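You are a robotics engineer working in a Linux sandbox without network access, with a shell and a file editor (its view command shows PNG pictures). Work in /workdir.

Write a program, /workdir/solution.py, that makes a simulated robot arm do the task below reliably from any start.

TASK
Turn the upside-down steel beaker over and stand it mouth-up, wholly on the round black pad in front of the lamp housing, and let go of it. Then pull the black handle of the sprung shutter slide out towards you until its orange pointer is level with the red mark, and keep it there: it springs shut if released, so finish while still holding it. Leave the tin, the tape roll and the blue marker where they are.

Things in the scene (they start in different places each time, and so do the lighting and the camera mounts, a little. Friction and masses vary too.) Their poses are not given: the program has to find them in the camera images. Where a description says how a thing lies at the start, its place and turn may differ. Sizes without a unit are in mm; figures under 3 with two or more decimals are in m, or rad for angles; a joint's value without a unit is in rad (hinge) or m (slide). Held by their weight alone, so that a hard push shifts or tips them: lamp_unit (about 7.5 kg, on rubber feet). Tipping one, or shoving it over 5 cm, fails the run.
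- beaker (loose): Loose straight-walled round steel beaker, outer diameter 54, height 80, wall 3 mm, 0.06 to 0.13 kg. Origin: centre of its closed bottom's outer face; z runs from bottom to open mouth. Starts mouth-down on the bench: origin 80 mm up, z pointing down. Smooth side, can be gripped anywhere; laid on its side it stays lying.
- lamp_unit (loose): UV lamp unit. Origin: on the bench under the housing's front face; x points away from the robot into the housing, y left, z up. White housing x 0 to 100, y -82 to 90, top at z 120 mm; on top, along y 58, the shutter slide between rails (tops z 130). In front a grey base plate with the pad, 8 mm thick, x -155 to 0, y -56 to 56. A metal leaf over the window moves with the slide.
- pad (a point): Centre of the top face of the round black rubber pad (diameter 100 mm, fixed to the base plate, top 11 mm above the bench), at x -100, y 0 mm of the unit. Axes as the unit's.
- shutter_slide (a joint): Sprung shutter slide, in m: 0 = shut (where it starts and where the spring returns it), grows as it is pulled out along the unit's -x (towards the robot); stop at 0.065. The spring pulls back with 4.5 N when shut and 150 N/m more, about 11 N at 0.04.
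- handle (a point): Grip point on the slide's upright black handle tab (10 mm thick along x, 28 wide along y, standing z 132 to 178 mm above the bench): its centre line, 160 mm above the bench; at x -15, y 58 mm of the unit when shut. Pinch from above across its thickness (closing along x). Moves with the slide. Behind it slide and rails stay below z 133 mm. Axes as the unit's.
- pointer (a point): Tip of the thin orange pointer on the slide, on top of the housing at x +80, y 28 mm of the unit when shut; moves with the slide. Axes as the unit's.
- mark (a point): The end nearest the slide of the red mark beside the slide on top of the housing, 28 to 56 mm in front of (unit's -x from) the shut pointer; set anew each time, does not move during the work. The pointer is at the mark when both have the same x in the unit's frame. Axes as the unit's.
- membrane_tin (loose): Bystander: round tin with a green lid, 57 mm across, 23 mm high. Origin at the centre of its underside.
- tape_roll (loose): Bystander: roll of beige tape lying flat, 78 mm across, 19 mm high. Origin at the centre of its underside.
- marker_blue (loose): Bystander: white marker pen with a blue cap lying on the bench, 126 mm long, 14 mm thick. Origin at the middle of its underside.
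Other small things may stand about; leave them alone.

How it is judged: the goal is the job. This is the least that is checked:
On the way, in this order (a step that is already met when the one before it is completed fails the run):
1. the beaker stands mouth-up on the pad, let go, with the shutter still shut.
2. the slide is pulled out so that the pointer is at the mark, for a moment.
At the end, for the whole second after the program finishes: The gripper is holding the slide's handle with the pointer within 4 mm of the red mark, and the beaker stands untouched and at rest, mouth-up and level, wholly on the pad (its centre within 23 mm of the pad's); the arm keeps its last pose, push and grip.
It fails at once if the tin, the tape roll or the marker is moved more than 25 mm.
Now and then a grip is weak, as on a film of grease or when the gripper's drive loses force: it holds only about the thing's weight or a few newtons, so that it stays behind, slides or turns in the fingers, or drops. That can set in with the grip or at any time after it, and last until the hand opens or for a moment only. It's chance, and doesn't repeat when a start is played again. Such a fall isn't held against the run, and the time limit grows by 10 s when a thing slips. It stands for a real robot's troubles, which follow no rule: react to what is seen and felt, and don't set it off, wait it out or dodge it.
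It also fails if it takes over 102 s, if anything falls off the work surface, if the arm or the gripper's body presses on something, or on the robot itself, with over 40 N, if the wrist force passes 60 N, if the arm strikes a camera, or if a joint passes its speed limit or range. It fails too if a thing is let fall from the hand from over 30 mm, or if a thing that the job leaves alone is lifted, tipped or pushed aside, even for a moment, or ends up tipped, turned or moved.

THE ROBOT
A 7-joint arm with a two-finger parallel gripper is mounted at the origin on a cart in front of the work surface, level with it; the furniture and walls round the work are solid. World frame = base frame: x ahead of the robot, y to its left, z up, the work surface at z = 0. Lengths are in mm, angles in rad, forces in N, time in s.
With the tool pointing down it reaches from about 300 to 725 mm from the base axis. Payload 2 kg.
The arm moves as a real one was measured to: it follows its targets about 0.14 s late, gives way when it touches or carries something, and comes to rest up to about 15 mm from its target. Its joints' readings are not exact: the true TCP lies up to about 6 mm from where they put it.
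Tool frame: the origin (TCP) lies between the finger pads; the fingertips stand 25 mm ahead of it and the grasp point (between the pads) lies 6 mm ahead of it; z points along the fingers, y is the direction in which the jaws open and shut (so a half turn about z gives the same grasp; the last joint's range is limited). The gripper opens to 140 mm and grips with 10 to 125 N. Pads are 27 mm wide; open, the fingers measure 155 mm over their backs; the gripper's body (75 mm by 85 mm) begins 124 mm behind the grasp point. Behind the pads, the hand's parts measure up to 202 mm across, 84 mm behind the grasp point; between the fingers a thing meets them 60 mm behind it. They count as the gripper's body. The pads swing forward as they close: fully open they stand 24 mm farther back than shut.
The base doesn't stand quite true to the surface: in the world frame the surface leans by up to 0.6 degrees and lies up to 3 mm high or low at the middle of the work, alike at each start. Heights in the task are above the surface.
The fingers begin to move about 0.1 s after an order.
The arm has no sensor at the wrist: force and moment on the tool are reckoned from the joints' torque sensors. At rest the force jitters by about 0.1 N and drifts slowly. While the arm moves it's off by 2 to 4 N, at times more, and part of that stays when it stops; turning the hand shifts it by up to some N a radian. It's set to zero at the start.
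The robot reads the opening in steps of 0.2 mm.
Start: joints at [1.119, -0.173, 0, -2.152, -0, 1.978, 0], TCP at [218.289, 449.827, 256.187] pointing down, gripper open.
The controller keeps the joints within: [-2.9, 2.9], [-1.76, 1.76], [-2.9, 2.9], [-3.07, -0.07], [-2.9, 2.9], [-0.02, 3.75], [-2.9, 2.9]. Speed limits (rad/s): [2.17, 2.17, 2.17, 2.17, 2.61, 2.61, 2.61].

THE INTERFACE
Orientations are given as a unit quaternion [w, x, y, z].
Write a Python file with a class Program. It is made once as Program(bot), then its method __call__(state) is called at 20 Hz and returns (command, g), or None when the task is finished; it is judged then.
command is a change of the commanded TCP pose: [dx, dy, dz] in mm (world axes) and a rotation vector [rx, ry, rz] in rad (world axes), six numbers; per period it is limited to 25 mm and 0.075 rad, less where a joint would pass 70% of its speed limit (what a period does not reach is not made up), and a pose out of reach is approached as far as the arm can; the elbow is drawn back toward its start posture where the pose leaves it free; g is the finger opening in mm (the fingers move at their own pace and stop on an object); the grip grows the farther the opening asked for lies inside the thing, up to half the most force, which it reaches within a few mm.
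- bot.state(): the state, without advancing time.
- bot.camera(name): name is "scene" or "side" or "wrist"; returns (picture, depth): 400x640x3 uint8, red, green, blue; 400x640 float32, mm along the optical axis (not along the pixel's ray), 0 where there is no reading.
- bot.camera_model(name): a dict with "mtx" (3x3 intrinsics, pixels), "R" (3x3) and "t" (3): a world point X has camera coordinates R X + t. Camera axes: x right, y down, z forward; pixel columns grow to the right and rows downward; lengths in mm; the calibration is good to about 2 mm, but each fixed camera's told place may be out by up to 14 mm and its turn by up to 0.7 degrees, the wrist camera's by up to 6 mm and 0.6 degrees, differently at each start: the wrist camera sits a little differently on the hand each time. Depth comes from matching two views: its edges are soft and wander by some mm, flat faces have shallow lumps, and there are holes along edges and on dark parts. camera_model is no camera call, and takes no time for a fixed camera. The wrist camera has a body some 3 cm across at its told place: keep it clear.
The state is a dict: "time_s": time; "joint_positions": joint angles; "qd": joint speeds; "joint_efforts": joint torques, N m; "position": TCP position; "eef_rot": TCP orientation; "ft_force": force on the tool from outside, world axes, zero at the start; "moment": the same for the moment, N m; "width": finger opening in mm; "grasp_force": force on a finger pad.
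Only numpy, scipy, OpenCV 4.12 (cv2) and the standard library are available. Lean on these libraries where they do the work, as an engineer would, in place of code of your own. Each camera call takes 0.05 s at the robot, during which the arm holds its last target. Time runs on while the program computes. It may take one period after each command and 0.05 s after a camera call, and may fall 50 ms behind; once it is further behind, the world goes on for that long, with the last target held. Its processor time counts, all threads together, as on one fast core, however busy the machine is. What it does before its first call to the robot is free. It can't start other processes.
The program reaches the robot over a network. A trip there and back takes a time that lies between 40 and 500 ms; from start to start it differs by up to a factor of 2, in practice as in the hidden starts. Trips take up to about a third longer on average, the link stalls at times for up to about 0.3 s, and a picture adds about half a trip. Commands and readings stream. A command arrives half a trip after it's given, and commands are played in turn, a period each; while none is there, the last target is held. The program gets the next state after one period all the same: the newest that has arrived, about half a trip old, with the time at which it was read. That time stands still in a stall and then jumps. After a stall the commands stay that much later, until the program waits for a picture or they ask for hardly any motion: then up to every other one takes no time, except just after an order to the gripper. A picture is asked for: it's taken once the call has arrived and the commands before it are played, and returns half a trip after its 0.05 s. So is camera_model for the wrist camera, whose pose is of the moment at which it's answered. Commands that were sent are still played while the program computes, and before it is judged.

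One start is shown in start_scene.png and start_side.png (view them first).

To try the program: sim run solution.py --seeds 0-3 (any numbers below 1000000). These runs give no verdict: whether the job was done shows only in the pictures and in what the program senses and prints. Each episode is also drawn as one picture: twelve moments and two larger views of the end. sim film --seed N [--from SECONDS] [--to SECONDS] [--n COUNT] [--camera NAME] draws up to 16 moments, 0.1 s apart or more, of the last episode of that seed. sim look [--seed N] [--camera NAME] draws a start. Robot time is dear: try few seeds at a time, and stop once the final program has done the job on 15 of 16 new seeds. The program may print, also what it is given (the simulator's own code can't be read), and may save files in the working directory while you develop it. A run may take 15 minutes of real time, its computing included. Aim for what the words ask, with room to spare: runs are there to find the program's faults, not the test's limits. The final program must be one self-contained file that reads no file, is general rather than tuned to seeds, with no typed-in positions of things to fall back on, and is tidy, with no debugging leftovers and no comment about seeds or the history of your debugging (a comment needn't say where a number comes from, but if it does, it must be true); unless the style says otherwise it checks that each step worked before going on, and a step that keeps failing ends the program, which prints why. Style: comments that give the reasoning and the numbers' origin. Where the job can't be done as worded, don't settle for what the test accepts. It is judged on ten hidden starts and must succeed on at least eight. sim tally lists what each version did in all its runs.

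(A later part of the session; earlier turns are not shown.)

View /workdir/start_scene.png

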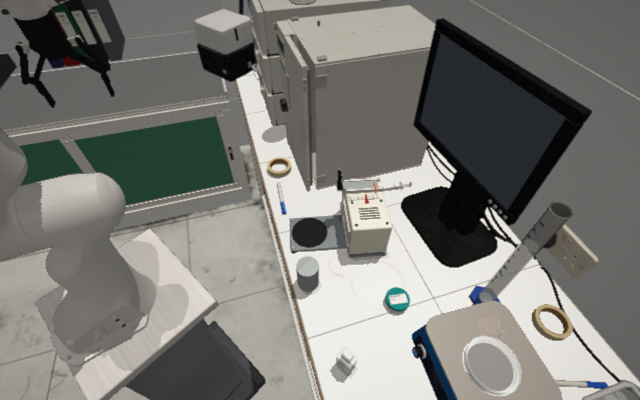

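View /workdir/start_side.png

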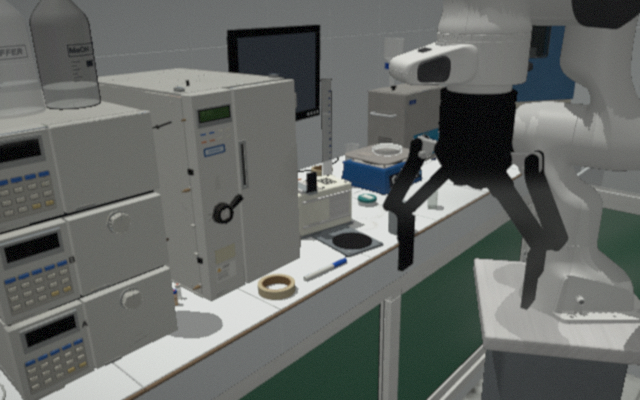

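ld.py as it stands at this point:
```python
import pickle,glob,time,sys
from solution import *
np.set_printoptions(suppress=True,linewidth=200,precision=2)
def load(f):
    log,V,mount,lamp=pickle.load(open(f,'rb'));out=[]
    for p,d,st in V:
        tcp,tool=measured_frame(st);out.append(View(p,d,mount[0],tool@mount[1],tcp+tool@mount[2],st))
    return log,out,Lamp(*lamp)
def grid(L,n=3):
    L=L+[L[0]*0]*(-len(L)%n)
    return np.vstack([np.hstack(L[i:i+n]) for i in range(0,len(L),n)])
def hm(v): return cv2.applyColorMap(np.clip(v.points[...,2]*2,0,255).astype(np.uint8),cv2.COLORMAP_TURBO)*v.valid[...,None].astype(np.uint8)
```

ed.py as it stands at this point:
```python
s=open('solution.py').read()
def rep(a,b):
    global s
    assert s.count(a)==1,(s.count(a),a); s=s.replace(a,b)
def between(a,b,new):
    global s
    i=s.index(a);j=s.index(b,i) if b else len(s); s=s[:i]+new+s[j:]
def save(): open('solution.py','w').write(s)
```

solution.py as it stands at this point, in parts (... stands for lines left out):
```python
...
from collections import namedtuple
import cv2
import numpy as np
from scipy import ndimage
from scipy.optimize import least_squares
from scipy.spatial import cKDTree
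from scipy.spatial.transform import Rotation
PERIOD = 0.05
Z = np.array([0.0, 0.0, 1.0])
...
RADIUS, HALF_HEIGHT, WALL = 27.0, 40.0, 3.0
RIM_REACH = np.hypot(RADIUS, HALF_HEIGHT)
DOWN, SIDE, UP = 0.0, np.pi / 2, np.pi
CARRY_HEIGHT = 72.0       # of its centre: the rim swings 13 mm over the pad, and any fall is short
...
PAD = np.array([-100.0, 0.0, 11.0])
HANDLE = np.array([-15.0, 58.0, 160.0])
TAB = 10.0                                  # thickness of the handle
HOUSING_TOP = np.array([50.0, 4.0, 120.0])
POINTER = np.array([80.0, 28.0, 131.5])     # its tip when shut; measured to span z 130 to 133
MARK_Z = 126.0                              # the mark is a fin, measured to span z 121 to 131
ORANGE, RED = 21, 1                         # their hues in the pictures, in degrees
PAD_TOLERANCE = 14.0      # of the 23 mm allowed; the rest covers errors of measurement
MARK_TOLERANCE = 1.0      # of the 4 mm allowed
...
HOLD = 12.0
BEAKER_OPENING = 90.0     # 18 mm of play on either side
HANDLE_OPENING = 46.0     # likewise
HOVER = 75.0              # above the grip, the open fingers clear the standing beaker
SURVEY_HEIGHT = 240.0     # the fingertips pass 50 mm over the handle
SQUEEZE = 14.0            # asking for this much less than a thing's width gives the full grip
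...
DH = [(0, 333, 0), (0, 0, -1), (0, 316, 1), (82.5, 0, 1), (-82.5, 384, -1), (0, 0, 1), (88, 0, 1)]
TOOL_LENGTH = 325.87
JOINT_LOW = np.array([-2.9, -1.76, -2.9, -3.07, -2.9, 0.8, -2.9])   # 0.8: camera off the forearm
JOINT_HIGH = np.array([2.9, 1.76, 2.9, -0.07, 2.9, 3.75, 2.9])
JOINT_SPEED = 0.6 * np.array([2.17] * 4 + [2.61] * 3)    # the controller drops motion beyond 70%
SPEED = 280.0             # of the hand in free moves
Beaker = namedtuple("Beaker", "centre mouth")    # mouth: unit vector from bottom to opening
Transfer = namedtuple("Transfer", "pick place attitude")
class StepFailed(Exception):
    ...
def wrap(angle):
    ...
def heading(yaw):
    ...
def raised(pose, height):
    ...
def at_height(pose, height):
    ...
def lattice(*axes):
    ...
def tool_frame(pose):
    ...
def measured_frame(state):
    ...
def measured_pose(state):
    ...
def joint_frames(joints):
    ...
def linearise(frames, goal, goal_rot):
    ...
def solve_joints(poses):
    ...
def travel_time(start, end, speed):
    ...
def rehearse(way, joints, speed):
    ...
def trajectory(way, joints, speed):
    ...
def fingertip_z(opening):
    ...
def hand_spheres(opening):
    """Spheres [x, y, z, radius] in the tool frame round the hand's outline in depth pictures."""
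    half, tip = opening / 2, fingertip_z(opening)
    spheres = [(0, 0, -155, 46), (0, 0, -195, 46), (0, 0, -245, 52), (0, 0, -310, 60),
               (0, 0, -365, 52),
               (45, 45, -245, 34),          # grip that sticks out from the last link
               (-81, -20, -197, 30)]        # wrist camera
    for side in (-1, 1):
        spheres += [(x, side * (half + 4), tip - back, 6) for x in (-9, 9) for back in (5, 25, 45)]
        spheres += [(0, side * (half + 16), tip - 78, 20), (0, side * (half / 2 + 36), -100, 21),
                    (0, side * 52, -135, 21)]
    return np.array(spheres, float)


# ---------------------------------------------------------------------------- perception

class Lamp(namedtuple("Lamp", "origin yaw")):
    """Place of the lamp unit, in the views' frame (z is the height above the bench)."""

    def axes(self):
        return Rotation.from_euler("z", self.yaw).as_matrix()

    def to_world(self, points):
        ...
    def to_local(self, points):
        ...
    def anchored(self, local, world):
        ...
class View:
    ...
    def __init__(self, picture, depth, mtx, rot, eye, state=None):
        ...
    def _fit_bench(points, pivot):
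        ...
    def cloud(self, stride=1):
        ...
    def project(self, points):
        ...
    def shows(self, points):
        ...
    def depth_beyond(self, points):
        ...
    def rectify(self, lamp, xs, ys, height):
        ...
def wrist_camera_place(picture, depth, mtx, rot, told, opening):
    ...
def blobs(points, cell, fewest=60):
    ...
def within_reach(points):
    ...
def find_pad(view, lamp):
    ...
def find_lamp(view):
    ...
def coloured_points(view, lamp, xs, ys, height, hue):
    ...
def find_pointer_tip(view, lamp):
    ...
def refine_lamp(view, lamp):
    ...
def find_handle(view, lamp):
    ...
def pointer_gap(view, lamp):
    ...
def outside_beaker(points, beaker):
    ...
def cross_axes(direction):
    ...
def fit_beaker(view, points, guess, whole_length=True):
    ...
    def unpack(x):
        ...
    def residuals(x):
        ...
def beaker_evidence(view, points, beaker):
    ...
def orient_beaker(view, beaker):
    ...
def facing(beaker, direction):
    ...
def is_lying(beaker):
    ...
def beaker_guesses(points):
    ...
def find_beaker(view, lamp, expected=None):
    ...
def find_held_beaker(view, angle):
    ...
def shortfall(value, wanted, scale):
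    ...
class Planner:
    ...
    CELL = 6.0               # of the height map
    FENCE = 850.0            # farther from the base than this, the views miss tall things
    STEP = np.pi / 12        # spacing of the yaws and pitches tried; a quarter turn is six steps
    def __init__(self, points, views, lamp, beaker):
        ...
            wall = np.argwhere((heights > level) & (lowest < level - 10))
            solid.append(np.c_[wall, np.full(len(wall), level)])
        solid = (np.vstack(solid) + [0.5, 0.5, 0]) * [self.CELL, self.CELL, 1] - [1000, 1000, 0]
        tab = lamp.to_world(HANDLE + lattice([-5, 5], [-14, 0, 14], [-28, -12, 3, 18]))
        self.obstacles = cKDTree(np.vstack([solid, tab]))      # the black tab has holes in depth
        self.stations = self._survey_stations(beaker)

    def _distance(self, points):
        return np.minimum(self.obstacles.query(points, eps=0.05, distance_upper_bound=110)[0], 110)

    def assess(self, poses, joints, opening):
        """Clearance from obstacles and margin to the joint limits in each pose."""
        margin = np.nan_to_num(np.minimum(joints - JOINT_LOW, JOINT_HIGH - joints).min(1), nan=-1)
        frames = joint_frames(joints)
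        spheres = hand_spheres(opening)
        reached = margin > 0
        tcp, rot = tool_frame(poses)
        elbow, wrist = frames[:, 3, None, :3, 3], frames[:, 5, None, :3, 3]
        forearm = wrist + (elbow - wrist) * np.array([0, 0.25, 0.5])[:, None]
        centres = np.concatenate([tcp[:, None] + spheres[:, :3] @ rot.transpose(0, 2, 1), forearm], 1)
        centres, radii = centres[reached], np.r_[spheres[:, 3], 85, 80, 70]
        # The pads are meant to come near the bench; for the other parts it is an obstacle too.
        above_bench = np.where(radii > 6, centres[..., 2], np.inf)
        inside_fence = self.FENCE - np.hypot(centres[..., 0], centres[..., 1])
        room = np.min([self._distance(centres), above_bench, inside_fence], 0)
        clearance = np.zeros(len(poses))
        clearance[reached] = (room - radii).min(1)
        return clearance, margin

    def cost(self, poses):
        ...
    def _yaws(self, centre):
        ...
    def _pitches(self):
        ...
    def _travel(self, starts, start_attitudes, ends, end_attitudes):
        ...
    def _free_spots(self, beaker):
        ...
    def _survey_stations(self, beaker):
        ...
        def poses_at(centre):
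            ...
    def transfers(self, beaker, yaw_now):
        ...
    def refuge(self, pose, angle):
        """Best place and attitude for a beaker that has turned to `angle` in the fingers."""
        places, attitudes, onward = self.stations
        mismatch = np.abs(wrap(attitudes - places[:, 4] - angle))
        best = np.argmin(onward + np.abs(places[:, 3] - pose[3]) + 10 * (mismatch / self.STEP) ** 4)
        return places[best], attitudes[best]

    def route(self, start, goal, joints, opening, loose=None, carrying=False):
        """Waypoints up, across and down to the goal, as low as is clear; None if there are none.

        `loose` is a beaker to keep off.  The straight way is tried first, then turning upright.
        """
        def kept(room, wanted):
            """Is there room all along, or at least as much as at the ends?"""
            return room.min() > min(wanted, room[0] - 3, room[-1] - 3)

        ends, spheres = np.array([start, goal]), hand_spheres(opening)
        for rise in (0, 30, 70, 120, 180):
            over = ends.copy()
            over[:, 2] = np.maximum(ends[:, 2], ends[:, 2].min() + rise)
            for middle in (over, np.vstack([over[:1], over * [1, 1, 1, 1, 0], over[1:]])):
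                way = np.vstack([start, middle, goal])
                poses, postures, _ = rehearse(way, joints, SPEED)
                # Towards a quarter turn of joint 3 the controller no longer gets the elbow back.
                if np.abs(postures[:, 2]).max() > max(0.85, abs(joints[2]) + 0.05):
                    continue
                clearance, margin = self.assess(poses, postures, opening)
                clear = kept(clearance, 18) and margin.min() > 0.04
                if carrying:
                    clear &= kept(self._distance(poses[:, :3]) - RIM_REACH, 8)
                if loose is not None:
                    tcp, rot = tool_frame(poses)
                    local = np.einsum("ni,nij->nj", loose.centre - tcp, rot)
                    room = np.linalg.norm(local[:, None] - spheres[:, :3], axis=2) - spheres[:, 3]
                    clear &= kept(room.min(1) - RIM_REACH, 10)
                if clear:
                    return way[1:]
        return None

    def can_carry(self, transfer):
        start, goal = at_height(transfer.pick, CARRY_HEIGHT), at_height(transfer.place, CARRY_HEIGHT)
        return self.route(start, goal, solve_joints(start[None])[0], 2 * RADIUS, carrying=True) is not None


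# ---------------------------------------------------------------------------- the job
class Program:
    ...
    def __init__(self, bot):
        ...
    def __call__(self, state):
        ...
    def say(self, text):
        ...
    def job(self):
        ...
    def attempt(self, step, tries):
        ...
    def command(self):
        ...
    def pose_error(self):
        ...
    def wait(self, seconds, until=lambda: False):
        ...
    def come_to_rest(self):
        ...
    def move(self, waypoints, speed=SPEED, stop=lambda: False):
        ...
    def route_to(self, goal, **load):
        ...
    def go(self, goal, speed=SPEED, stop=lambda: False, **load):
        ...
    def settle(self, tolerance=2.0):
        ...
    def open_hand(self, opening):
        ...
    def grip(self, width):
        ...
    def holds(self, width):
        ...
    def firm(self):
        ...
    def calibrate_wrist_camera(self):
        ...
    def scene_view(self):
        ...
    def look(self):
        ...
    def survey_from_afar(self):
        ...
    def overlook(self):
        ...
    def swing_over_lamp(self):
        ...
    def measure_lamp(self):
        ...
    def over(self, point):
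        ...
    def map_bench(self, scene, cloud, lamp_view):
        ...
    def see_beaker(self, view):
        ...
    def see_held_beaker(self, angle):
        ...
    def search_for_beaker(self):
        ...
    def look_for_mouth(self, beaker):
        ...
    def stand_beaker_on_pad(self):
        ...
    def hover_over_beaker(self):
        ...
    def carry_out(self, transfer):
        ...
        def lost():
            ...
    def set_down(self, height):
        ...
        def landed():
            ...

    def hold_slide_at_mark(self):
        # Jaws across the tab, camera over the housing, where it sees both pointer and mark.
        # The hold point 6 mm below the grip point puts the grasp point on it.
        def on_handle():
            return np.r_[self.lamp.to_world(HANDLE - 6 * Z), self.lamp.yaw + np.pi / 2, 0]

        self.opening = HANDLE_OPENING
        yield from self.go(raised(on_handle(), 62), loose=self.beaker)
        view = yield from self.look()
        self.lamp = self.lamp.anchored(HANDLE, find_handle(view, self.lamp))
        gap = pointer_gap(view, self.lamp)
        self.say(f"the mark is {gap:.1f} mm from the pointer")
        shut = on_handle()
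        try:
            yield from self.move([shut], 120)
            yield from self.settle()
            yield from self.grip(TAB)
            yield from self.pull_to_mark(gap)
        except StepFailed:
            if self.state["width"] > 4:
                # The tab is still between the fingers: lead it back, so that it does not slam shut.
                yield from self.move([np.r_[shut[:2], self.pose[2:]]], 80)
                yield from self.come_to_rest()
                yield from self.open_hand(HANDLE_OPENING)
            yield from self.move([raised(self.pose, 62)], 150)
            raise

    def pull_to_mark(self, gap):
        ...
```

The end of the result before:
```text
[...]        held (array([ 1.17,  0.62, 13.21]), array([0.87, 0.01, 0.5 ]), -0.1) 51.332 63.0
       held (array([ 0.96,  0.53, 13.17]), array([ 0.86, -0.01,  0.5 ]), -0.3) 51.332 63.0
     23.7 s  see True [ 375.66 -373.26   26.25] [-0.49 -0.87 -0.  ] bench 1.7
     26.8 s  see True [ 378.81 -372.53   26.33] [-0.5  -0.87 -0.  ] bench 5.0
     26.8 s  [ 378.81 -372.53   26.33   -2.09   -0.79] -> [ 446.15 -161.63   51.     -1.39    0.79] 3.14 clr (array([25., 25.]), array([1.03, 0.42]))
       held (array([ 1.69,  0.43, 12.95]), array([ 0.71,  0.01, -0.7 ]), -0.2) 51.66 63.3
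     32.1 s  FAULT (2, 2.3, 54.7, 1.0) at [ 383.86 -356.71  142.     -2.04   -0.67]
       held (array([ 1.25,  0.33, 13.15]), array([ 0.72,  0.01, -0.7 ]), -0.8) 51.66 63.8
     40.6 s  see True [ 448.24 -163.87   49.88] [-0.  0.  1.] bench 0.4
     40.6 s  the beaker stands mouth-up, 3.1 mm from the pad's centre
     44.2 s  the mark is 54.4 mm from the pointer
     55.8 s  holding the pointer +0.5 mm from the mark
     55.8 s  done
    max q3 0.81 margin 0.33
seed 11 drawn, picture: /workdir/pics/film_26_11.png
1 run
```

```bash
cd /workdir; grep gap o11; cat >> ld.py <<'E'
def planner(f):
    lamp,out,pts,b,pose,q=pickle.load(open(f.replace('r_','m_'),'rb'))
    P=Planner.__new__(Planner);P.lamp=Lamp(*lamp);P.outline=out;P.obstacles=cKDTree(pts);b=Beaker(*b);P.stations=P._survey_stations(b);return P,b,pose,q
def show(f,a,b,n=3):
    log=pickle.load(open(f,'rb'))[0]
    for st,p,tr,g in log[::n]:
        if a<st['time_s']<b: print(round(st['time_s'],2),p,measured_pose(st)-p,st['joint_positions'][1:3],st['ft_force'],g,round(st['width'],1),round(st['grasp_force'],1))
E
python3 - <<'E'
from ld import *
def diag(P,start,goal,joints,op):
    ends=np.array([start,goal])
    for rise in (0, 30, 70, 120, 180):
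        over = ends.copy();over[:, 2] = np.maximum(ends[:, 2], ends[:, 2].min() + rise)
        for middle in (over, np.vstack([over[:1], over * [1, 1, 1, 1, 0], over[1:]])):
            poses,Q,T=rehearse(np.vstack([start,middle,goal]),joints,SPEED);c,m=P.assess(poses,Q,op);print(rise,len(middle),abs(Q[:,2]).max().round(2),c[[0,-1]],c.min().round(1),poses[c.argmin()],m.min().round(2),P._distance(poses[:,:3]).min().round(1),T[-1].round(1))
f='data/r_1799218699916029.pkl';P=planner(f)[0];log=pickle.load(open(f,'rb'))[0];L=P.lamp
diag(P,log[-1][1],np.r_[L.to_world(HANDLE+56*Z),L.yaw+np.pi/2,0],log[-1][0]['joint_positions'],90)
show(f,18,22.5)
f='data/r_1799218953672889.pkl';P=planner(f)[0];log=pickle.load(open(f,'rb'))[0]
s=np.array([378.81,-372.53,72,-2.09,-.79]);diag(P,s,np.array([446.15,-161.63,72,-1.39,.79]),solve_joints(s[None])[0],52)
show(f,46,50,2)
E
```

```text
       gap 54.42 t 44.2 [-0.88 -0.07  0.85] 45.92 0.0
       gap 22.89 t 49.1 [ 6.41 -6.39  0.82] 8.364 60.8
       gap 8.59 t 50.7 [  9.52 -10.26  -0.82] 8.364 60.8
       gap 4.32 t 51.8 [ 11.22 -12.45  -1.95] 8.364 61.2
       gap 2.40 t 52.9 [ 12.84 -12.96  -3.09] 8.364 62.0
       gap 1.21 t 54.1 [ 12.65 -13.47  -2.95] 8.364 62.4
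       gap 0.54 t 55.2 [ 12.76 -14.03  -2.96] 8.364 62.6
       gap 0.50 t 55.8 [ 12.73 -13.89  -3.04] 8.364 62.6
0 2 0.25 [25.  24.1] -34.5 [ 530.87 -198.45  166.5    -0.78   -0.6 ] 0.45 22.7 2.9
0 4 0.27 [25.  24.1] 8.0 [ 520.76 -199.93  157.86   -1.12    0.  ] 0.77 22.8 3.9
30 2 0.25 [25.  24.1] -36.5 [ 530.87 -198.45  183.53   -0.78   -0.6 ] 0.41 28.1 3.0
30 4 0.31 [25.  24.1] 8.0 [ 520.76 -199.93  177.86   -1.12    0.  ] 0.8 28.1 4.0
70 2 0.25 [25.  24.1] -31.2 [ 528.11 -198.86  205.77   -0.87   -0.63] 0.35 34.8 3.1
70 4 0.34 [25.  24.1] 10.8 [ 505.3  -202.18  201.92   -1.62    0.  ] 0.84 34.8 4.1
120 2 0.24 [25.  24.1] -13.6 [ 530.87 -198.45  248.79   -0.78   -0.6 ] 0.21 36.4 3.4
120 4 0.36 [25.  24.1] 13.7 [ 551.67 -195.43  248.79   -0.1     0.  ] 0.88 36.4 4.4
180 2 0.24 [25.  0.] 0.0 [ 525.35 -199.26  308.79   -0.97   -0.65] -1.49 36.4 7.8
180 4 0.37 [25.  24.1] 13.6 [ 551.67 -195.43  308.79   -0.1     0.  ] 0.81 36.4 4.9
18.06 [ 403.24 -337.54   45.88   -2.01   -1.05] [-0.3   2.92 16.88  0.01  0.01] [0.73 0.17] [-4.07 -0.13 -1.33] 40.0 51.2 62.0
18.2 [ 403.29 -337.49   43.79   -2.01   -1.05] [-0.54  3.8   8.96  0.    0.02] [0.75 0.17] [-4.55  0.39 -1.67] 40.0 51.2 62.0
18.36 [ 403.29 -337.49   43.79   -2.01   -1.05] [-0.66  5.88 -1.58 -0.    0.01] [0.77 0.18] [-4.76  0.81 -3.11] 40.0 51.2 62.1
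18.5 [ 403.29 -337.49   43.79   -2.01   -1.05] [-0.46  6.6  -5.27 -0.    0.01] [0.78 0.19] [-4.45  0.63 -3.45] 40.0 51.2 62.1
18.66 [ 403.29 -337.49   43.79   -2.01   -1.05] [-0.22  5.82 -4.69  0.    0.01] [0.78 0.19] [-4.36  0.97 -3.43] 40.0 51.2 62.0
18.81 [ 403.29 -337.49   43.79   -2.01   -1.05] [ 0.17  4.28 -3.56  0.    0.01] [0.78 0.2 ] [-4.31  1.85 -3.19] 40.0 51.2 62.0
18.95 [ 403.29 -337.49   43.79   -2.01   -1.05] [ 1.25 -1.01 -1.74 -0.    0.01] [0.78 0.2 ] [-4.66  0.36 -2.46] 40.0 51.2 62.0
19.11 [ 403.29 -337.49   43.79   -2.01   -1.05] [ 1.09 -3.61 -0.89 -0.    0.01] [0.78 0.21] [-4.5   0.08 -2.51] 40.0 51.2 62.0
19.24 [ 403.29 -337.49   43.79   -2.01   -1.05] [ 0.92 -3.39 -1.03 -0.    0.01] [0.79 0.21] [-4.06  0.04 -3.03] 40.0 51.2 62.0
19.4 [ 403.29 -337.49   43.79   -2.01   -1.05] [ 0.86 -2.25 -1.01  0.    0.01] [0.79 0.22] [-3.85 -0.49 -3.28] 40.0 51.2 62.0
19.56 [ 403.29 -337.49   43.79   -2.01   -1.05] [ 0.46  0.33 -0.52  0.    0.  ] [0.79 0.22] [-4.01 -0.34 -2.43] 40.0 51.2 62.0
19.69 [ 403.29 -337.49   43.25   -2.01   -1.05] [ 0.55  0.76 -0.47  0.    0.  ] [0.79 0.23] [-4.2  -0.05 -2.11] 40.0 51.2 62.0
19.86 [ 403.29 -337.49   41.11   -2.01   -1.05] [ 0.46  0.72  1.71  0.   -0.  ] [0.8  0.23] [-4.09 -0.07 -2.37] 40.0 51.2 62.0
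20.0 [ 403.29 -337.49   37.54   -2.01   -1.05] [ 0.2   0.73  5.28  0.   -0.  ] [0.8  0.23] [-4.38 -0.08 -2.33] 40.0 51.2 62.0
20.16 [ 403.29 -337.49   33.79   -2.01   -1.05] [-0.34  1.21  7.85  0.   -0.  ] [0.8  0.24] [-4.39 -0.2  -2.61] 40.0 51.2 62.0
20.31 [ 403.29 -337.49   30.04   -2.01   -1.05] [-0.97  2.03  9.1   0.   -0.  ] [0.81 0.24] [-4.22  0.17 -2.01] 40.0 51.2 62.0
20.44 [ 403.29 -337.49   26.29   -2.01   -1.05] [-1.46  2.78 10.08  0.01 -0.01] [0.81 0.24] [-5.05  0.55 -2.15] 40.0 51.2 62.1
20.59 [ 403.29 -337.49   23.29   -2.01   -1.05] [-1.7   3.09  9.54  0.01 -0.01] [0.82 0.24] [-4.84  0.1  -1.66] 40.0 51.2 62.1
20.76 [ 403.29 -337.49   21.9    -2.01   -1.05] [-1.16  2.96 10.24  0.01 -0.01] [0.83 0.24] [-5.13  0.12  1.59] 40.0 51.2 62.2
20.86 [ 403.29 -337.49   21.79   -2.01   -1.05] [-1.08  2.92 10.34  0.   -0.01] [0.83 0.25] [-5.22  0.34  2.28] 40.0 51.2 62.2
21.06 [ 403.29 -337.49   21.79   -2.01   -1.05] [-1.1   2.89 10.37  0.   -0.02] [0.83 0.25] [-5.09  0.16  2.42] 40.0 51.2 62.2
21.21 [ 403.29 -337.49   30.01   -2.01   -1.05] [-1.13  2.89  2.17  0.   -0.02] [0.83 0.25] [-5.15  0.07  1.97] 48.0 51.2 62.2
21.35 [ 403.29 -337.49   30.01   -2.01   -1.05] [-1.16  2.91  2.17  0.01 -0.02] [0.83 0.25] [-5.28 -0.01  2.34] 54.0 51.2 62.2
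21.51 [ 403.29 -337.49   30.01   -2.01   -1.05] [-0.99  2.68  2.48  0.01 -0.02] [0.83 0.25] [-4.12  0.27 -2.13] 60.0 51.2 62.1
21.66 [ 403.29 -337.49   30.01   -2.01   -1.05] [-0.95  2.58  2.33  0.01 -0.01] [0.83 0.26] [-4.43  1.05 -1.22] 90.0 53.6 0.0
21.8 [ 403.29 -337.49   30.01   -2.01   -1.05] [-0.31  2.53  2.96  0.01 -0.01] [0.83 0.26] [-4.33  0.8  -1.25] 90.0 59.4 0.0
21.96 [ 403.29 -337.49   30.01   -2.01   -1.05] [ 0.02  2.38  3.42  0.01 -0.01] [0.83 0.26] [-4.6   0.82 -1.56] 90.0 78.1 0.0
22.12 [ 403.29 -337.49   33.87   -2.01   -1.05] [-0.01  2.25 -0.23  0.01 -0.02] [0.83 0.26] [-4.78  1.26 -1.69] 90.0 90.0 0.0
22.26 [ 403.29 -337.49   49.3    -2.01   -1.05] [ -0.06   2.23 -15.54   0.01  -0.02] [0.83 0.26] [-4.54  1.27 -1.99] 90.0 90.0 0.0
22.41 [ 403.29 -337.49   75.01   -2.01   -1.05] [  0.5    2.   -40.61   0.01  -0.02] [0.83 0.26] [-4.7   1.87 -2.1 ] 90.0 90.0 0.0
0 2 0.36 [25. 25.] 5.8 [ 409.89 -275.19   72.     -1.77   -0.06] 0.47 55.0 2.1
0 4 0.36 [25. 25.] 7.9 [ 412.48 -267.08   72.     -1.74    0.  ] 0.46 55.5 2.8
30 2 0.46 [25. 25.] 18.1 [ 415.07 -258.97  102.     -1.71    0.06] 0.47 55.0 2.3
30 4 0.46 [25. 25.] 20.6 [ 412.48 -267.08  102.     -1.74    0.  ] 0.45 55.4 3.0
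70 2 0.56 [25. 25.] 25.0 [ 378.81 -372.53   72.     -2.09   -0.79] 0.46 58.7 2.5
70 4 0.56 [25. 25.] 25.0 [ 378.81 -372.53   72.     -2.09   -0.79] 0.45 58.7 3.3
120 2 0.62 [25. 25.] 25.0 [ 378.81 -372.53   72.     -2.09   -0.79] 0.46 58.7 2.9
120 4 0.61 [25. 25.] 25.0 [ 378.81 -372.53   72.     -2.09   -0.79] 0.46 58.7 3.6
180 2 0.64 [25. 25.] 25.0 [ 378.81 -372.53   72.     -2.09   -0.79] 0.45 58.7 3.3
180 4 0.63 [25. 25.] 25.0 [ 378.81 -372.53   72.     -2.09   -0.79] 0.46 58.7 4.1
46.06 [ 548.15 -176.41  153.99    0.82    0.  ] [-0.54  2.72 -2.61 -0.01 -0.01] [ 0.14 -0.32] [-0.88 -1.52 -1.11] 16.0 32.3 0.0
46.17 [ 548.15 -176.41  153.99    0.82    0.  ] [-0.39  3.08 -2.87 -0.01 -0.01] [ 0.14 -0.31] [-0.71 -1.7  -1.03] 12.0 26.4 0.0
46.25 [ 548.15 -176.41  153.99    0.82    0.  ] [-0.27  3.33 -3.05 -0.01 -0.  ] [ 0.14 -0.3 ] [-0.75 -1.8  -1.18] 8.0 23.1 0.0
46.37 [ 548.15 -176.41  153.99    0.82    0.  ] [-0.12  3.66 -3.3  -0.01 -0.  ] [ 0.14 -0.29] [-0.59 -2.01 -0.86] 4.0 18.4 0.0
46.47 [ 548.15 -176.41  153.99    0.82    0.  ] [ 0.77  3.21 -3.24 -0.01 -0.  ] [ 0.14 -0.28] [ 0.92 -3.15 -1.9 ] 0.0 14.4 0.6
46.57 [ 548.15 -176.41  153.99    0.82    0.  ] [ 2.12  1.95 -3.01 -0.01  0.  ] [ 0.14 -0.27] [ 2.52 -3.54 -2.72] 0.0 10.5 1.1
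46.67 [ 548.15 -176.41  153.99    0.82    0.  ] [ 2.45  1.78 -2.85 -0.01  0.  ] [ 0.14 -0.26] [-1.13 -2.5   0.08] 0.0 8.4 60.8
46.77 [ 548.15 -176.41  153.99    0.82    0.  ] [ 2.43  1.77 -2.88 -0.01  0.  ] [ 0.14 -0.25] [-1.53 -1.98  2.95] 0.0 8.4 61.1
46.86 [ 547.44 -175.75  153.99    0.82    0.  ] [ 3.13  1.11 -2.87 -0.01  0.  ] [ 0.14 -0.24] [-1.74 -1.92  3.11] 0.0 8.4 61.1
46.96 [ 545.79 -174.22  153.99    0.82    0.  ] [ 4.78 -0.41 -2.87 -0.01  0.  ] [ 0.14 -0.24] [-1.97 -1.86  3.02] 0.0 8.4 61.1
47.07 [ 543.2  -171.82  153.99    0.82    0.  ] [ 7.37 -2.82 -2.86 -0.01  0.  ] [ 0.14 -0.23] [-1.51 -1.9   2.88] 0.0 8.4 61.1
47.16 [ 539.9  -168.76  153.99    0.82    0.  ] [10.66 -5.87 -2.85 -0.    0.  ] [ 0.14 -0.22] [-1.3  -1.96  3.09] 0.0 8.4 61.1
47.27 [ 536.6  -165.7   153.99    0.82    0.  ] [13.97 -8.92 -2.83 -0.    0.  ] [ 0.14 -0.21] [-1.27 -2.32  2.41] 0.0 8.4 61.1
47.36 [ 533.3  -162.64  153.99    0.82    0.  ] [ 17.27 -11.96  -2.81  -0.     0.  ] [ 0.14 -0.21] [-1.15 -2.94  2.07] 0.0 8.4 61.0
47.39 [ 530.   -159.58  153.99    0.82    0.  ] [ 20.55 -15.    -2.81  -0.     0.  ] [ 0.14 -0.2 ] [-1.09 -3.21  1.9 ] 0.0 8.4 61.0
47.57 [ 526.7  -156.52  153.99    0.82    0.  ] [ 23.67 -17.97  -2.85   0.     0.  ] [ 0.14 -0.19] [ 1.75 -5.17  0.46] 0.0 8.4 60.9
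47.67 [ 523.39 -153.46  153.99    0.82    0.  ] [ 26.76 -20.83  -2.86   0.     0.  ] [ 0.13 -0.19] [ 2.82 -5.56  0.3 ] 0.0 8.4 60.9
47.77 [ 520.09 -150.41  153.99    0.82    0.  ] [ 28.39 -22.33  -2.87   0.     0.  ] [ 0.13 -0.18] [ 3.52 -5.74  0.7 ] 0.0 8.4 60.9
47.86 [ 516.79 -147.35  153.99    0.82    0.  ] [ 29.44 -23.29  -2.9   -0.     0.  ] [ 0.12 -0.17] [ 4.01 -5.54  0.43] 0.0 8.4 60.8
47.97 [ 513.49 -144.29  153.99    0.82    0.  ] [ 29.84 -23.65  -2.94  -0.     0.  ] [ 0.11 -0.17] [ 4.43 -5.62  0.1 ] 0.0 8.4 60.7
48.07 [ 510.81 -141.8   153.99    0.82    0.  ] [ 29.81 -23.61  -2.97  -0.     0.  ] [ 0.1  -0.16] [ 4.5  -6.09 -0.16] 0.0 8.4 60.7
48.17 [ 509.07 -140.19  153.99    0.82    0.  ] [ 28.85 -22.71  -2.99  -0.     0.  ] [ 0.09 -0.15] [ 5.03 -6.19 -0.43] 0.0 8.4 60.7
48.27 [ 508.28 -139.45  153.99    0.82    0.  ] [ 26.98 -20.97  -3.03  -0.     0.  ] [ 0.08 -0.15] [ 4.61 -6.47  0.36] 0.0 8.4 60.7
48.35 [ 508.23 -139.41  153.99    0.82    0.  ] [ 24.84 -18.98  -3.05  -0.     0.  ] [ 0.07 -0.14] [ 4.64 -6.51  0.89] 0.0 8.4 60.7
48.47 [ 508.23 -139.41  153.99    0.82    0.  ] [ 22.1  -16.45  -3.08  -0.     0.  ] [ 0.06 -0.14] [ 5.64 -6.67  0.66] 0.0 8.4 60.7
48.57 [ 508.23 -139.41  153.99    0.82    0.  ] [ 20.37 -14.85  -3.1   -0.     0.  ] [ 0.05 -0.13] [ 6.03 -6.73  0.48] 0.0 8.4 60.7
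48.66 [ 508.23 -139.41  153.99    0.82    0.  ] [ 19.44 -14.    -3.1   -0.     0.  ] [ 0.05 -0.13] [ 6.32 -6.53  0.34] 0.0 8.4 60.7
48.77 [ 508.23 -139.41  153.99    0.82    0.  ] [ 19.06 -13.65  -3.1   -0.     0.  ] [ 0.05 -0.12] [ 6.52 -6.8   0.44] 0.0 8.4 60.7
49.18 [ 507.53 -138.76  153.99    0.82    0.  ] [ 19.75 -14.3   -3.1   -0.     0.  ] [ 0.05 -0.11] [ 6.38 -6.59  1.01] 0.0 8.4 60.8
49.28 [ 505.87 -137.23  153.99    0.82    0.  ] [ 21.4  -15.83  -3.1   -0.     0.  ] [ 0.05 -0.11] [ 6.47 -6.21  0.71] 0.0 8.4 60.8
49.38 [ 503.28 -134.82  153.99    0.82    0.  ] [ 23.96 -18.19  -3.1   -0.     0.  ] [ 0.05 -0.11] [ 6.37 -6.67  0.79] 0.0 8.4 60.8
49.48 [ 499.98 -131.76  153.99    0.82    0.  ] [ 26.96 -20.96  -3.11  -0.     0.  ] [ 0.05 -0.11] [ 6.92 -6.27  1.06] 0.0 8.4 60.8
49.58 [ 496.68 -128.71  153.99    0.82    0.  ] [ 29.37 -23.18  -3.12  -0.     0.  ] [ 0.04 -0.1 ] [ 6.72 -7.    0.81] 0.0 8.4 60.7
49.68 [ 494.01 -126.23  153.99    0.82    0.  ] [ 30.19 -23.93  -3.15  -0.     0.  ] [ 0.04 -0.1 ] [ 6.25 -7.63  0.96] 0.0 8.4 60.7
49.77 [ 492.28 -124.62  153.99    0.82    0.  ] [ 29.74 -23.54  -3.17  -0.     0.  ] [ 0.03 -0.1 ] [ 6.07 -8.4  -0.23] 0.0 8.4 60.7
49.88 [ 491.49 -123.89  153.99    0.82    0.  ] [ 28.29 -22.34  -3.18  -0.     0.01] [ 0.02 -0.09] [ 7.31 -9.55 -1.54] 0.0 8.4 60.7
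49.98 [ 491.45 -123.85  153.99    0.82    0.  ] [ 26.79 -21.    -3.22  -0.     0.01] [ 0.01 -0.09] [ 8.39 -9.93 -0.49] 0.0 8.4 60.8
```

```bash
cd /workdir; cat > clr.py <<'E'
from ld import *
for f in sorted(glob.glob('data/r_*')):
    try: P=planner(f)[0]
    except Exception as e: print(f,e);continue
    log=pickle.load(open(f,'rb'))[0][::2];r=[]
    for st,*_ in log:
        tcp,R=measured_frame(st);S=hand_spheres(st['width']);d=P._distance(tcp+S[:,:3]@R.T)-S[:,3]
        near=np.linalg.norm((P.lamp.to_local(tcp)-HANDLE)[1:]*[1,.3])<30 and st['time_s']>35
        if near: d[7:]=99
        r.append((st['time_s'],d.min(),d.argmin(),near))
    r=np.array(r);print(f,*[r[k][r[k,1].argmin(),:3] for k in(r[:,0]<7,(r[:,0]>7)&(r[:,3]==0),r[:,3]==1) if k.any()],P.lamp.origin[:2],round(P.lamp.yaw,2))
E
python3 clr.py; sim film --seed 11 --from 45 --to 56 --n 4 --camera side
```

View /workdir/pics/film_26_11.png

```text
data/r_1799218307374008.pkl [ 0. 50.  3.] [30.48 21.26 16.  ] [45.25 50.    3.  ] [ 489.93 -268.02] -0.56
data/r_1799218418723615.pkl [ 0. 50.  3.] [47.04  8.62  5.  ] [66.52 47.88  5.  ] [ 493.93 -272.88] -0.65
data/r_1799218606477720.pkl [ 0. 50.  3.] [28.98  5.42 19.  ] [41.   12.15  5.  ] [ 515.93 -243.25] -0.43
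data/r_1799218699916029.pkl [ 2.87 46.   22.  ] [43.83 12.17 19.  ] [ 576.6  -248.69] -0.46
data/r_1799218844140812.pkl [ 3.88 49.68 19.  ] [23.84 14.41 22.  ] [54.83 50.    3.  ] [ 513.52 -293.57] -0.7
data/r_1799218953672889.pkl [ 0. 50.  3.] [39.84  9.16 13.  ] [52.32 -0.86  5.  ] [ 519.49 -229.61] -0.75
picture: /workdir/pics/part_1_11.png
```

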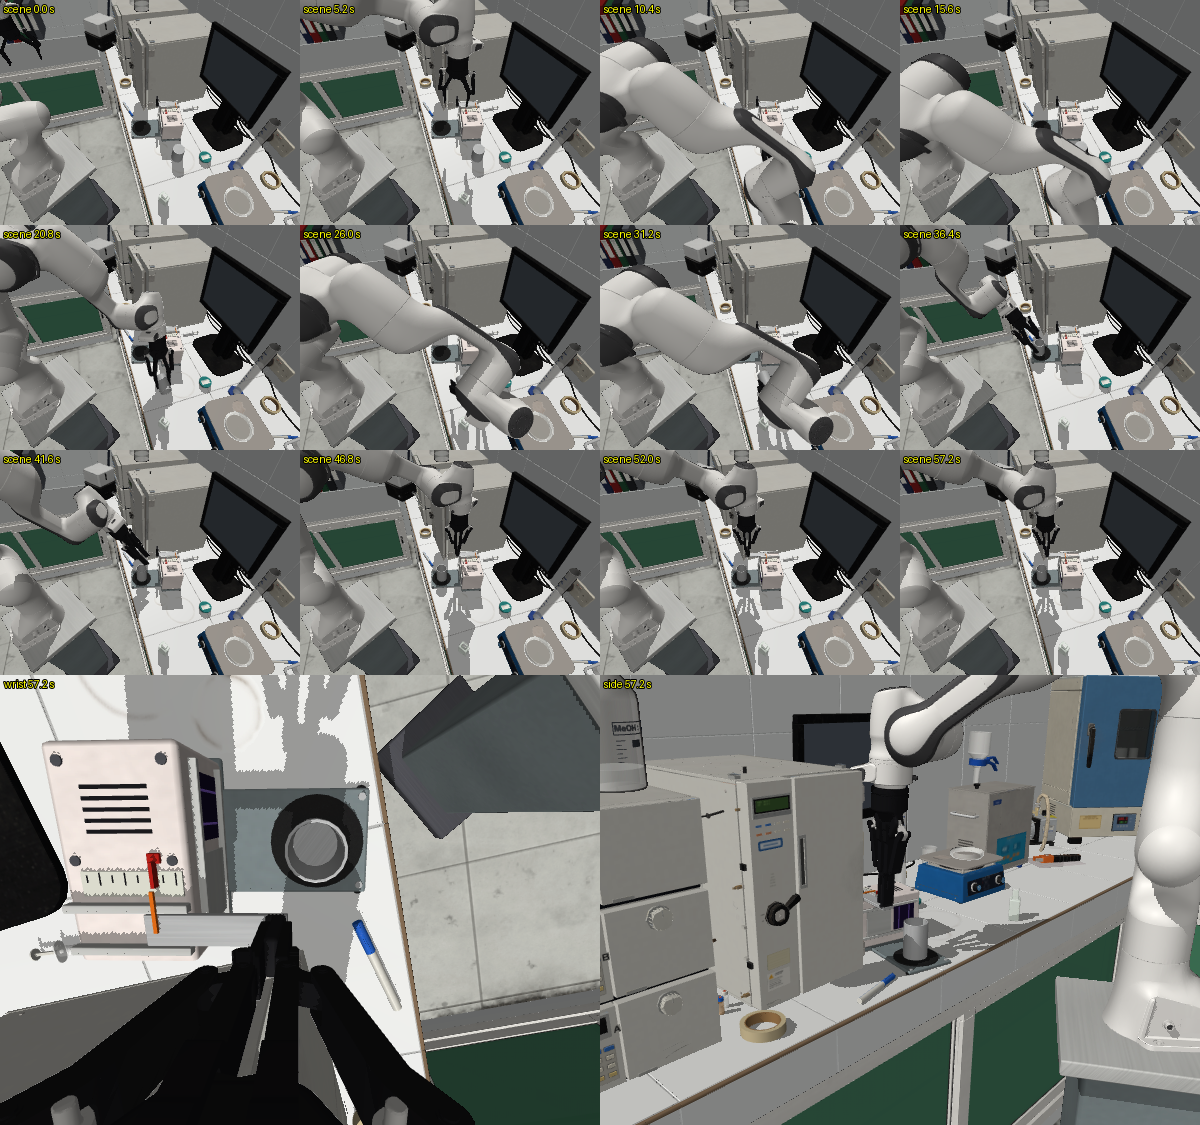

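```bash
cd /workdir; python3 - <<'E'
from ed import *
rep("distance_upper_bound=110)[0], 110)","distance_upper_bound=125)[0], 125)")
rep("    def _distance(self, points):\n",'    def _distance(self, points):\n        """Distance to the nearest obstacle, counted only as far as it matters."""\n')
rep('''    spheres = [(0, 0, -155, 46), (0, 0, -195, 46), (0, 0, -245, 52), (0, 0, -310, 60),
               (0, 0, -365, 52),
               (45, 45, -245, 34),          # grip that sticks out from the last link''','''    spheres = [(0, 0, -155, 46), (0, 0, -195, 48),                       # gripper's body
               (0, 0, -245, 56), (0, 0, -310, 64), (0, 0, -365, 56),     # last two links
               (45, 45, -245, 40),          # knob that sticks out from the last link''')
between('    def route(','    def can_carry','''    def _ways(self, start, goal):
        """Candidate waypoints up, across and down to the goal, the low and short ones first."""
        ends = np.array([start, goal])
        outward = np.r_[-heading(self.lamp.yaw), 0, 0]       # away from housing and instruments
        for rise in (0, 30, 70, 120, 180):
            over = ends.copy()
            over[:, 2] = np.maximum(ends[:, 2], ends[:, 2].min() + rise)
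            upright = over * [1, 1, 1, 1, 0]
            for middle in (over, over.mean(0) + 30 * outward, upright, upright + 70 * outward):
                yield np.vstack([start, over[0], middle, over[1], goal])

    def route(self, start, goal, joints, opening, loose=None, carrying=False):
        """The first way to the goal with room to spare, else the roomiest that will do, else None.

        `loose` is a beaker to keep off.
        """
        def spare(room, wanted):
            """Room beyond what is wanted, or beyond what the ends themselves have."""
            return room.min() - min(wanted, room[0] - 3, room[-1] - 3)

        spheres = hand_spheres(opening)
        best, best_slack = None, -8.0
        for way in self._ways(start, goal):
            poses, postures, _ = rehearse(way, joints, SPEED)
            # Towards a quarter turn of joint 3 the controller no longer gets the elbow back.
            if np.abs(postures[:, 2]).max() > max(0.85, abs(joints[2]) + 0.05):
                continue
            clearance, margin = self.assess(poses, postures, opening)
            slack = spare(clearance, 25)         # under way the hand strays by up to about 15 mm
            if carrying:
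                slack = min(slack, spare(self._distance(poses[:, :3]) - RIM_REACH, 8))
            if loose is not None:
                tcp, rot = tool_frame(poses)
                local = np.einsum("ni,nij->nj", loose.centre - tcp, rot)
                room = np.linalg.norm(local[:, None] - spheres[:, :3], axis=2) - spheres[:, 3]
                slack = min(slack, spare(room.min(1) - RIM_REACH, 18))
            if margin.min() > 0.04 and clearance.min() > 2 and slack > best_slack:
                best, best_slack = way[1:], slack
                if slack > 0:
                    break
        return best

    def handle_lean(self, shut):
        """Pitch that keeps the wrist off the instrument beside the lamp over the slide's stroke."""
        leans = np.arange(0, 0.41, 0.1)
        stroke = [shut - np.r_[out * heading(self.lamp.yaw), 0, 0] for out in (0, 30, 60)]
        # Judged 45 mm higher too: there the tab between the fingers does not count as an obstacle.
        room = []
        for lean in leans:
            tcp, rot = tool_frame(np.array(stroke) + [0, 0, 0, 0, lean])
            spheres = hand_spheres(HANDLE_OPENING)
            spheres = spheres[spheres[:, 2] < -90]           # the fingers are meant to touch
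            centres = tcp[:, None] + spheres[:, :3] @ rot.transpose(0, 2, 1)
            room.append(min(35, (self._distance(centres) - spheres[:, 3]).min()))
        return leans[np.argmax(room)]

''')
between('    def handle_lean','    def can_carry','''    def handle_lean(self, shut):
        """Least pitch that keeps the wrist well off the lamp's neighbours over the slide's stroke."""
        stroke = shut - np.outer([0, 30, 60], np.r_[heading(self.lamp.yaw), 0, 0])
        spheres = hand_spheres(HANDLE_OPENING)
        spheres = spheres[spheres[:, 2] < -90]       # leaves out the fingers, which hold the tab
        leans = np.linspace(0, 0.4, 5)
        room = [(self._distance(sphere_centres(stroke + [0, 0, 0, 0, lean], spheres)) - spheres[:, 3]).min()
                for lean in leans]
        return leans[np.argmax(np.minimum(room, 30))]

''')
rep("\n\n# ---------------------------------------------------------------------------- perception",'''

def sphere_centres(poses, spheres):
    """World places (poses, spheres, 3) of spheres fixed to the hand."""
    tcp, rot = tool_frame(poses)
    return tcp[:, None] + spheres[:, :3] @ rot.transpose(0, 2, 1)


# ---------------------------------------------------------------------------- perception''')
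rep('''                tcp, rot = tool_frame(poses)
                local = np.einsum("ni,nij->nj", loose.centre - tcp, rot)
                room = np.linalg.norm(local[:, None] - spheres[:, :3], axis=2) - spheres[:, 3]
''','''                room = np.linalg.norm(sphere_centres(poses, spheres) - loose.centre, axis=2) - spheres[:, 3]
''')
rep("        tcp, rot = tool_frame(poses)\n        elbow","        elbow")
rep("np.concatenate([tcp[:, None] + spheres[:, :3] @ rot.transpose(0, 2, 1), forearm], 1)","np.concatenate([sphere_centres(poses, spheres), forearm], 1)")
between("        # The hold point 6 mm below","        try:\n            yield from self.move([shut]",'''        shut = np.r_[self.lamp.to_world(HANDLE), self.lamp.yaw + np.pi / 2, 0]
        shut[4] = self.planner.handle_lean(shut)
        above = 60                               # puts the fingertips 25 mm over the tab
        self.opening = HANDLE_OPENING
        yield from self.go(raised(shut, above), loose=self.beaker)
        view = yield from self.look()
        self.lamp = self.lamp.anchored(HANDLE, find_handle(view, self.lamp))
        shut[:3] = self.lamp.to_world(HANDLE)
        gap = pointer_gap(view, self.lamp)
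        self.say(f"the mark is {gap:.1f} mm from the pointer")
''')
rep("raised(self.pose, 62)","raised(self.pose, above)")
rep('''        self.opening = HANDLE_OPENING
        yield from self.go(raised(shut, above), loose=self.beaker)
''','''        yield from self.go(raised(shut, above), loose=self.beaker)
        yield from self.open_hand(HANDLE_OPENING)
''')
save()
E
cat > off4.py <<'E'
from ld import *
for f in sorted(glob.glob('data/r_*')):
    P,b,pose,q=planner(f);L=P.lamp;shut=np.r_[L.to_world(HANDLE),L.yaw+np.pi/2,0];shut[4]=P.handle_lean(shut)
    S,A,C=P.stations;k=np.flatnonzero(S[:,2]>50);k=k[np.argsort(C[k])][:60:3];B=Beaker(L.to_world(PAD)+40*Z,Z);t=time.time()
    bad=[S[i,3:] for i in k if P.route(raised(S[i],75),raised(shut,60),solve_joints(raised(S[i],75)[None])[0],90,B) is None]
    tr=next(P.transfers(b,pose[3]));print(shut[4],'bad',bad,round((time.time()-t)/len(k),2),tr.pick,tr.place,P.can_carry(tr))
E
python3 off4.py
```

```text
0.0 bad [] 0.05 [ 288.23 -364.55   40.17   -2.21    0.79] [ 348.23 -424.55   27.     -2.98   -0.79] True
0.0 bad [] 0.04 [ 375.09 -430.06   40.39   -0.07    0.79] [ 355.09 -430.06   27.     -2.97   -0.79] True
0.1 bad [] 0.05 [ 401.23 -385.61   40.15    1.07    1.05] [ 381.23 -415.61   27.      1.27   -0.52] True
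0.2 bad [] 0.14 [ 422.67 -368.2    40.15   -1.5     0.79] [ 402.67 -338.2    27.     -1.75   -0.79] True
0.0 bad [] 0.05 [ 401.89 -409.62   40.11    1.3     0.52] [ 341.89 -369.62   27.      1.27   -1.05] True
0.2 bad [] 0.17 [ 442.51 -400.84   40.11    0.05    1.05] [ 372.51 -370.84   27.      1.05   -0.52] True
```

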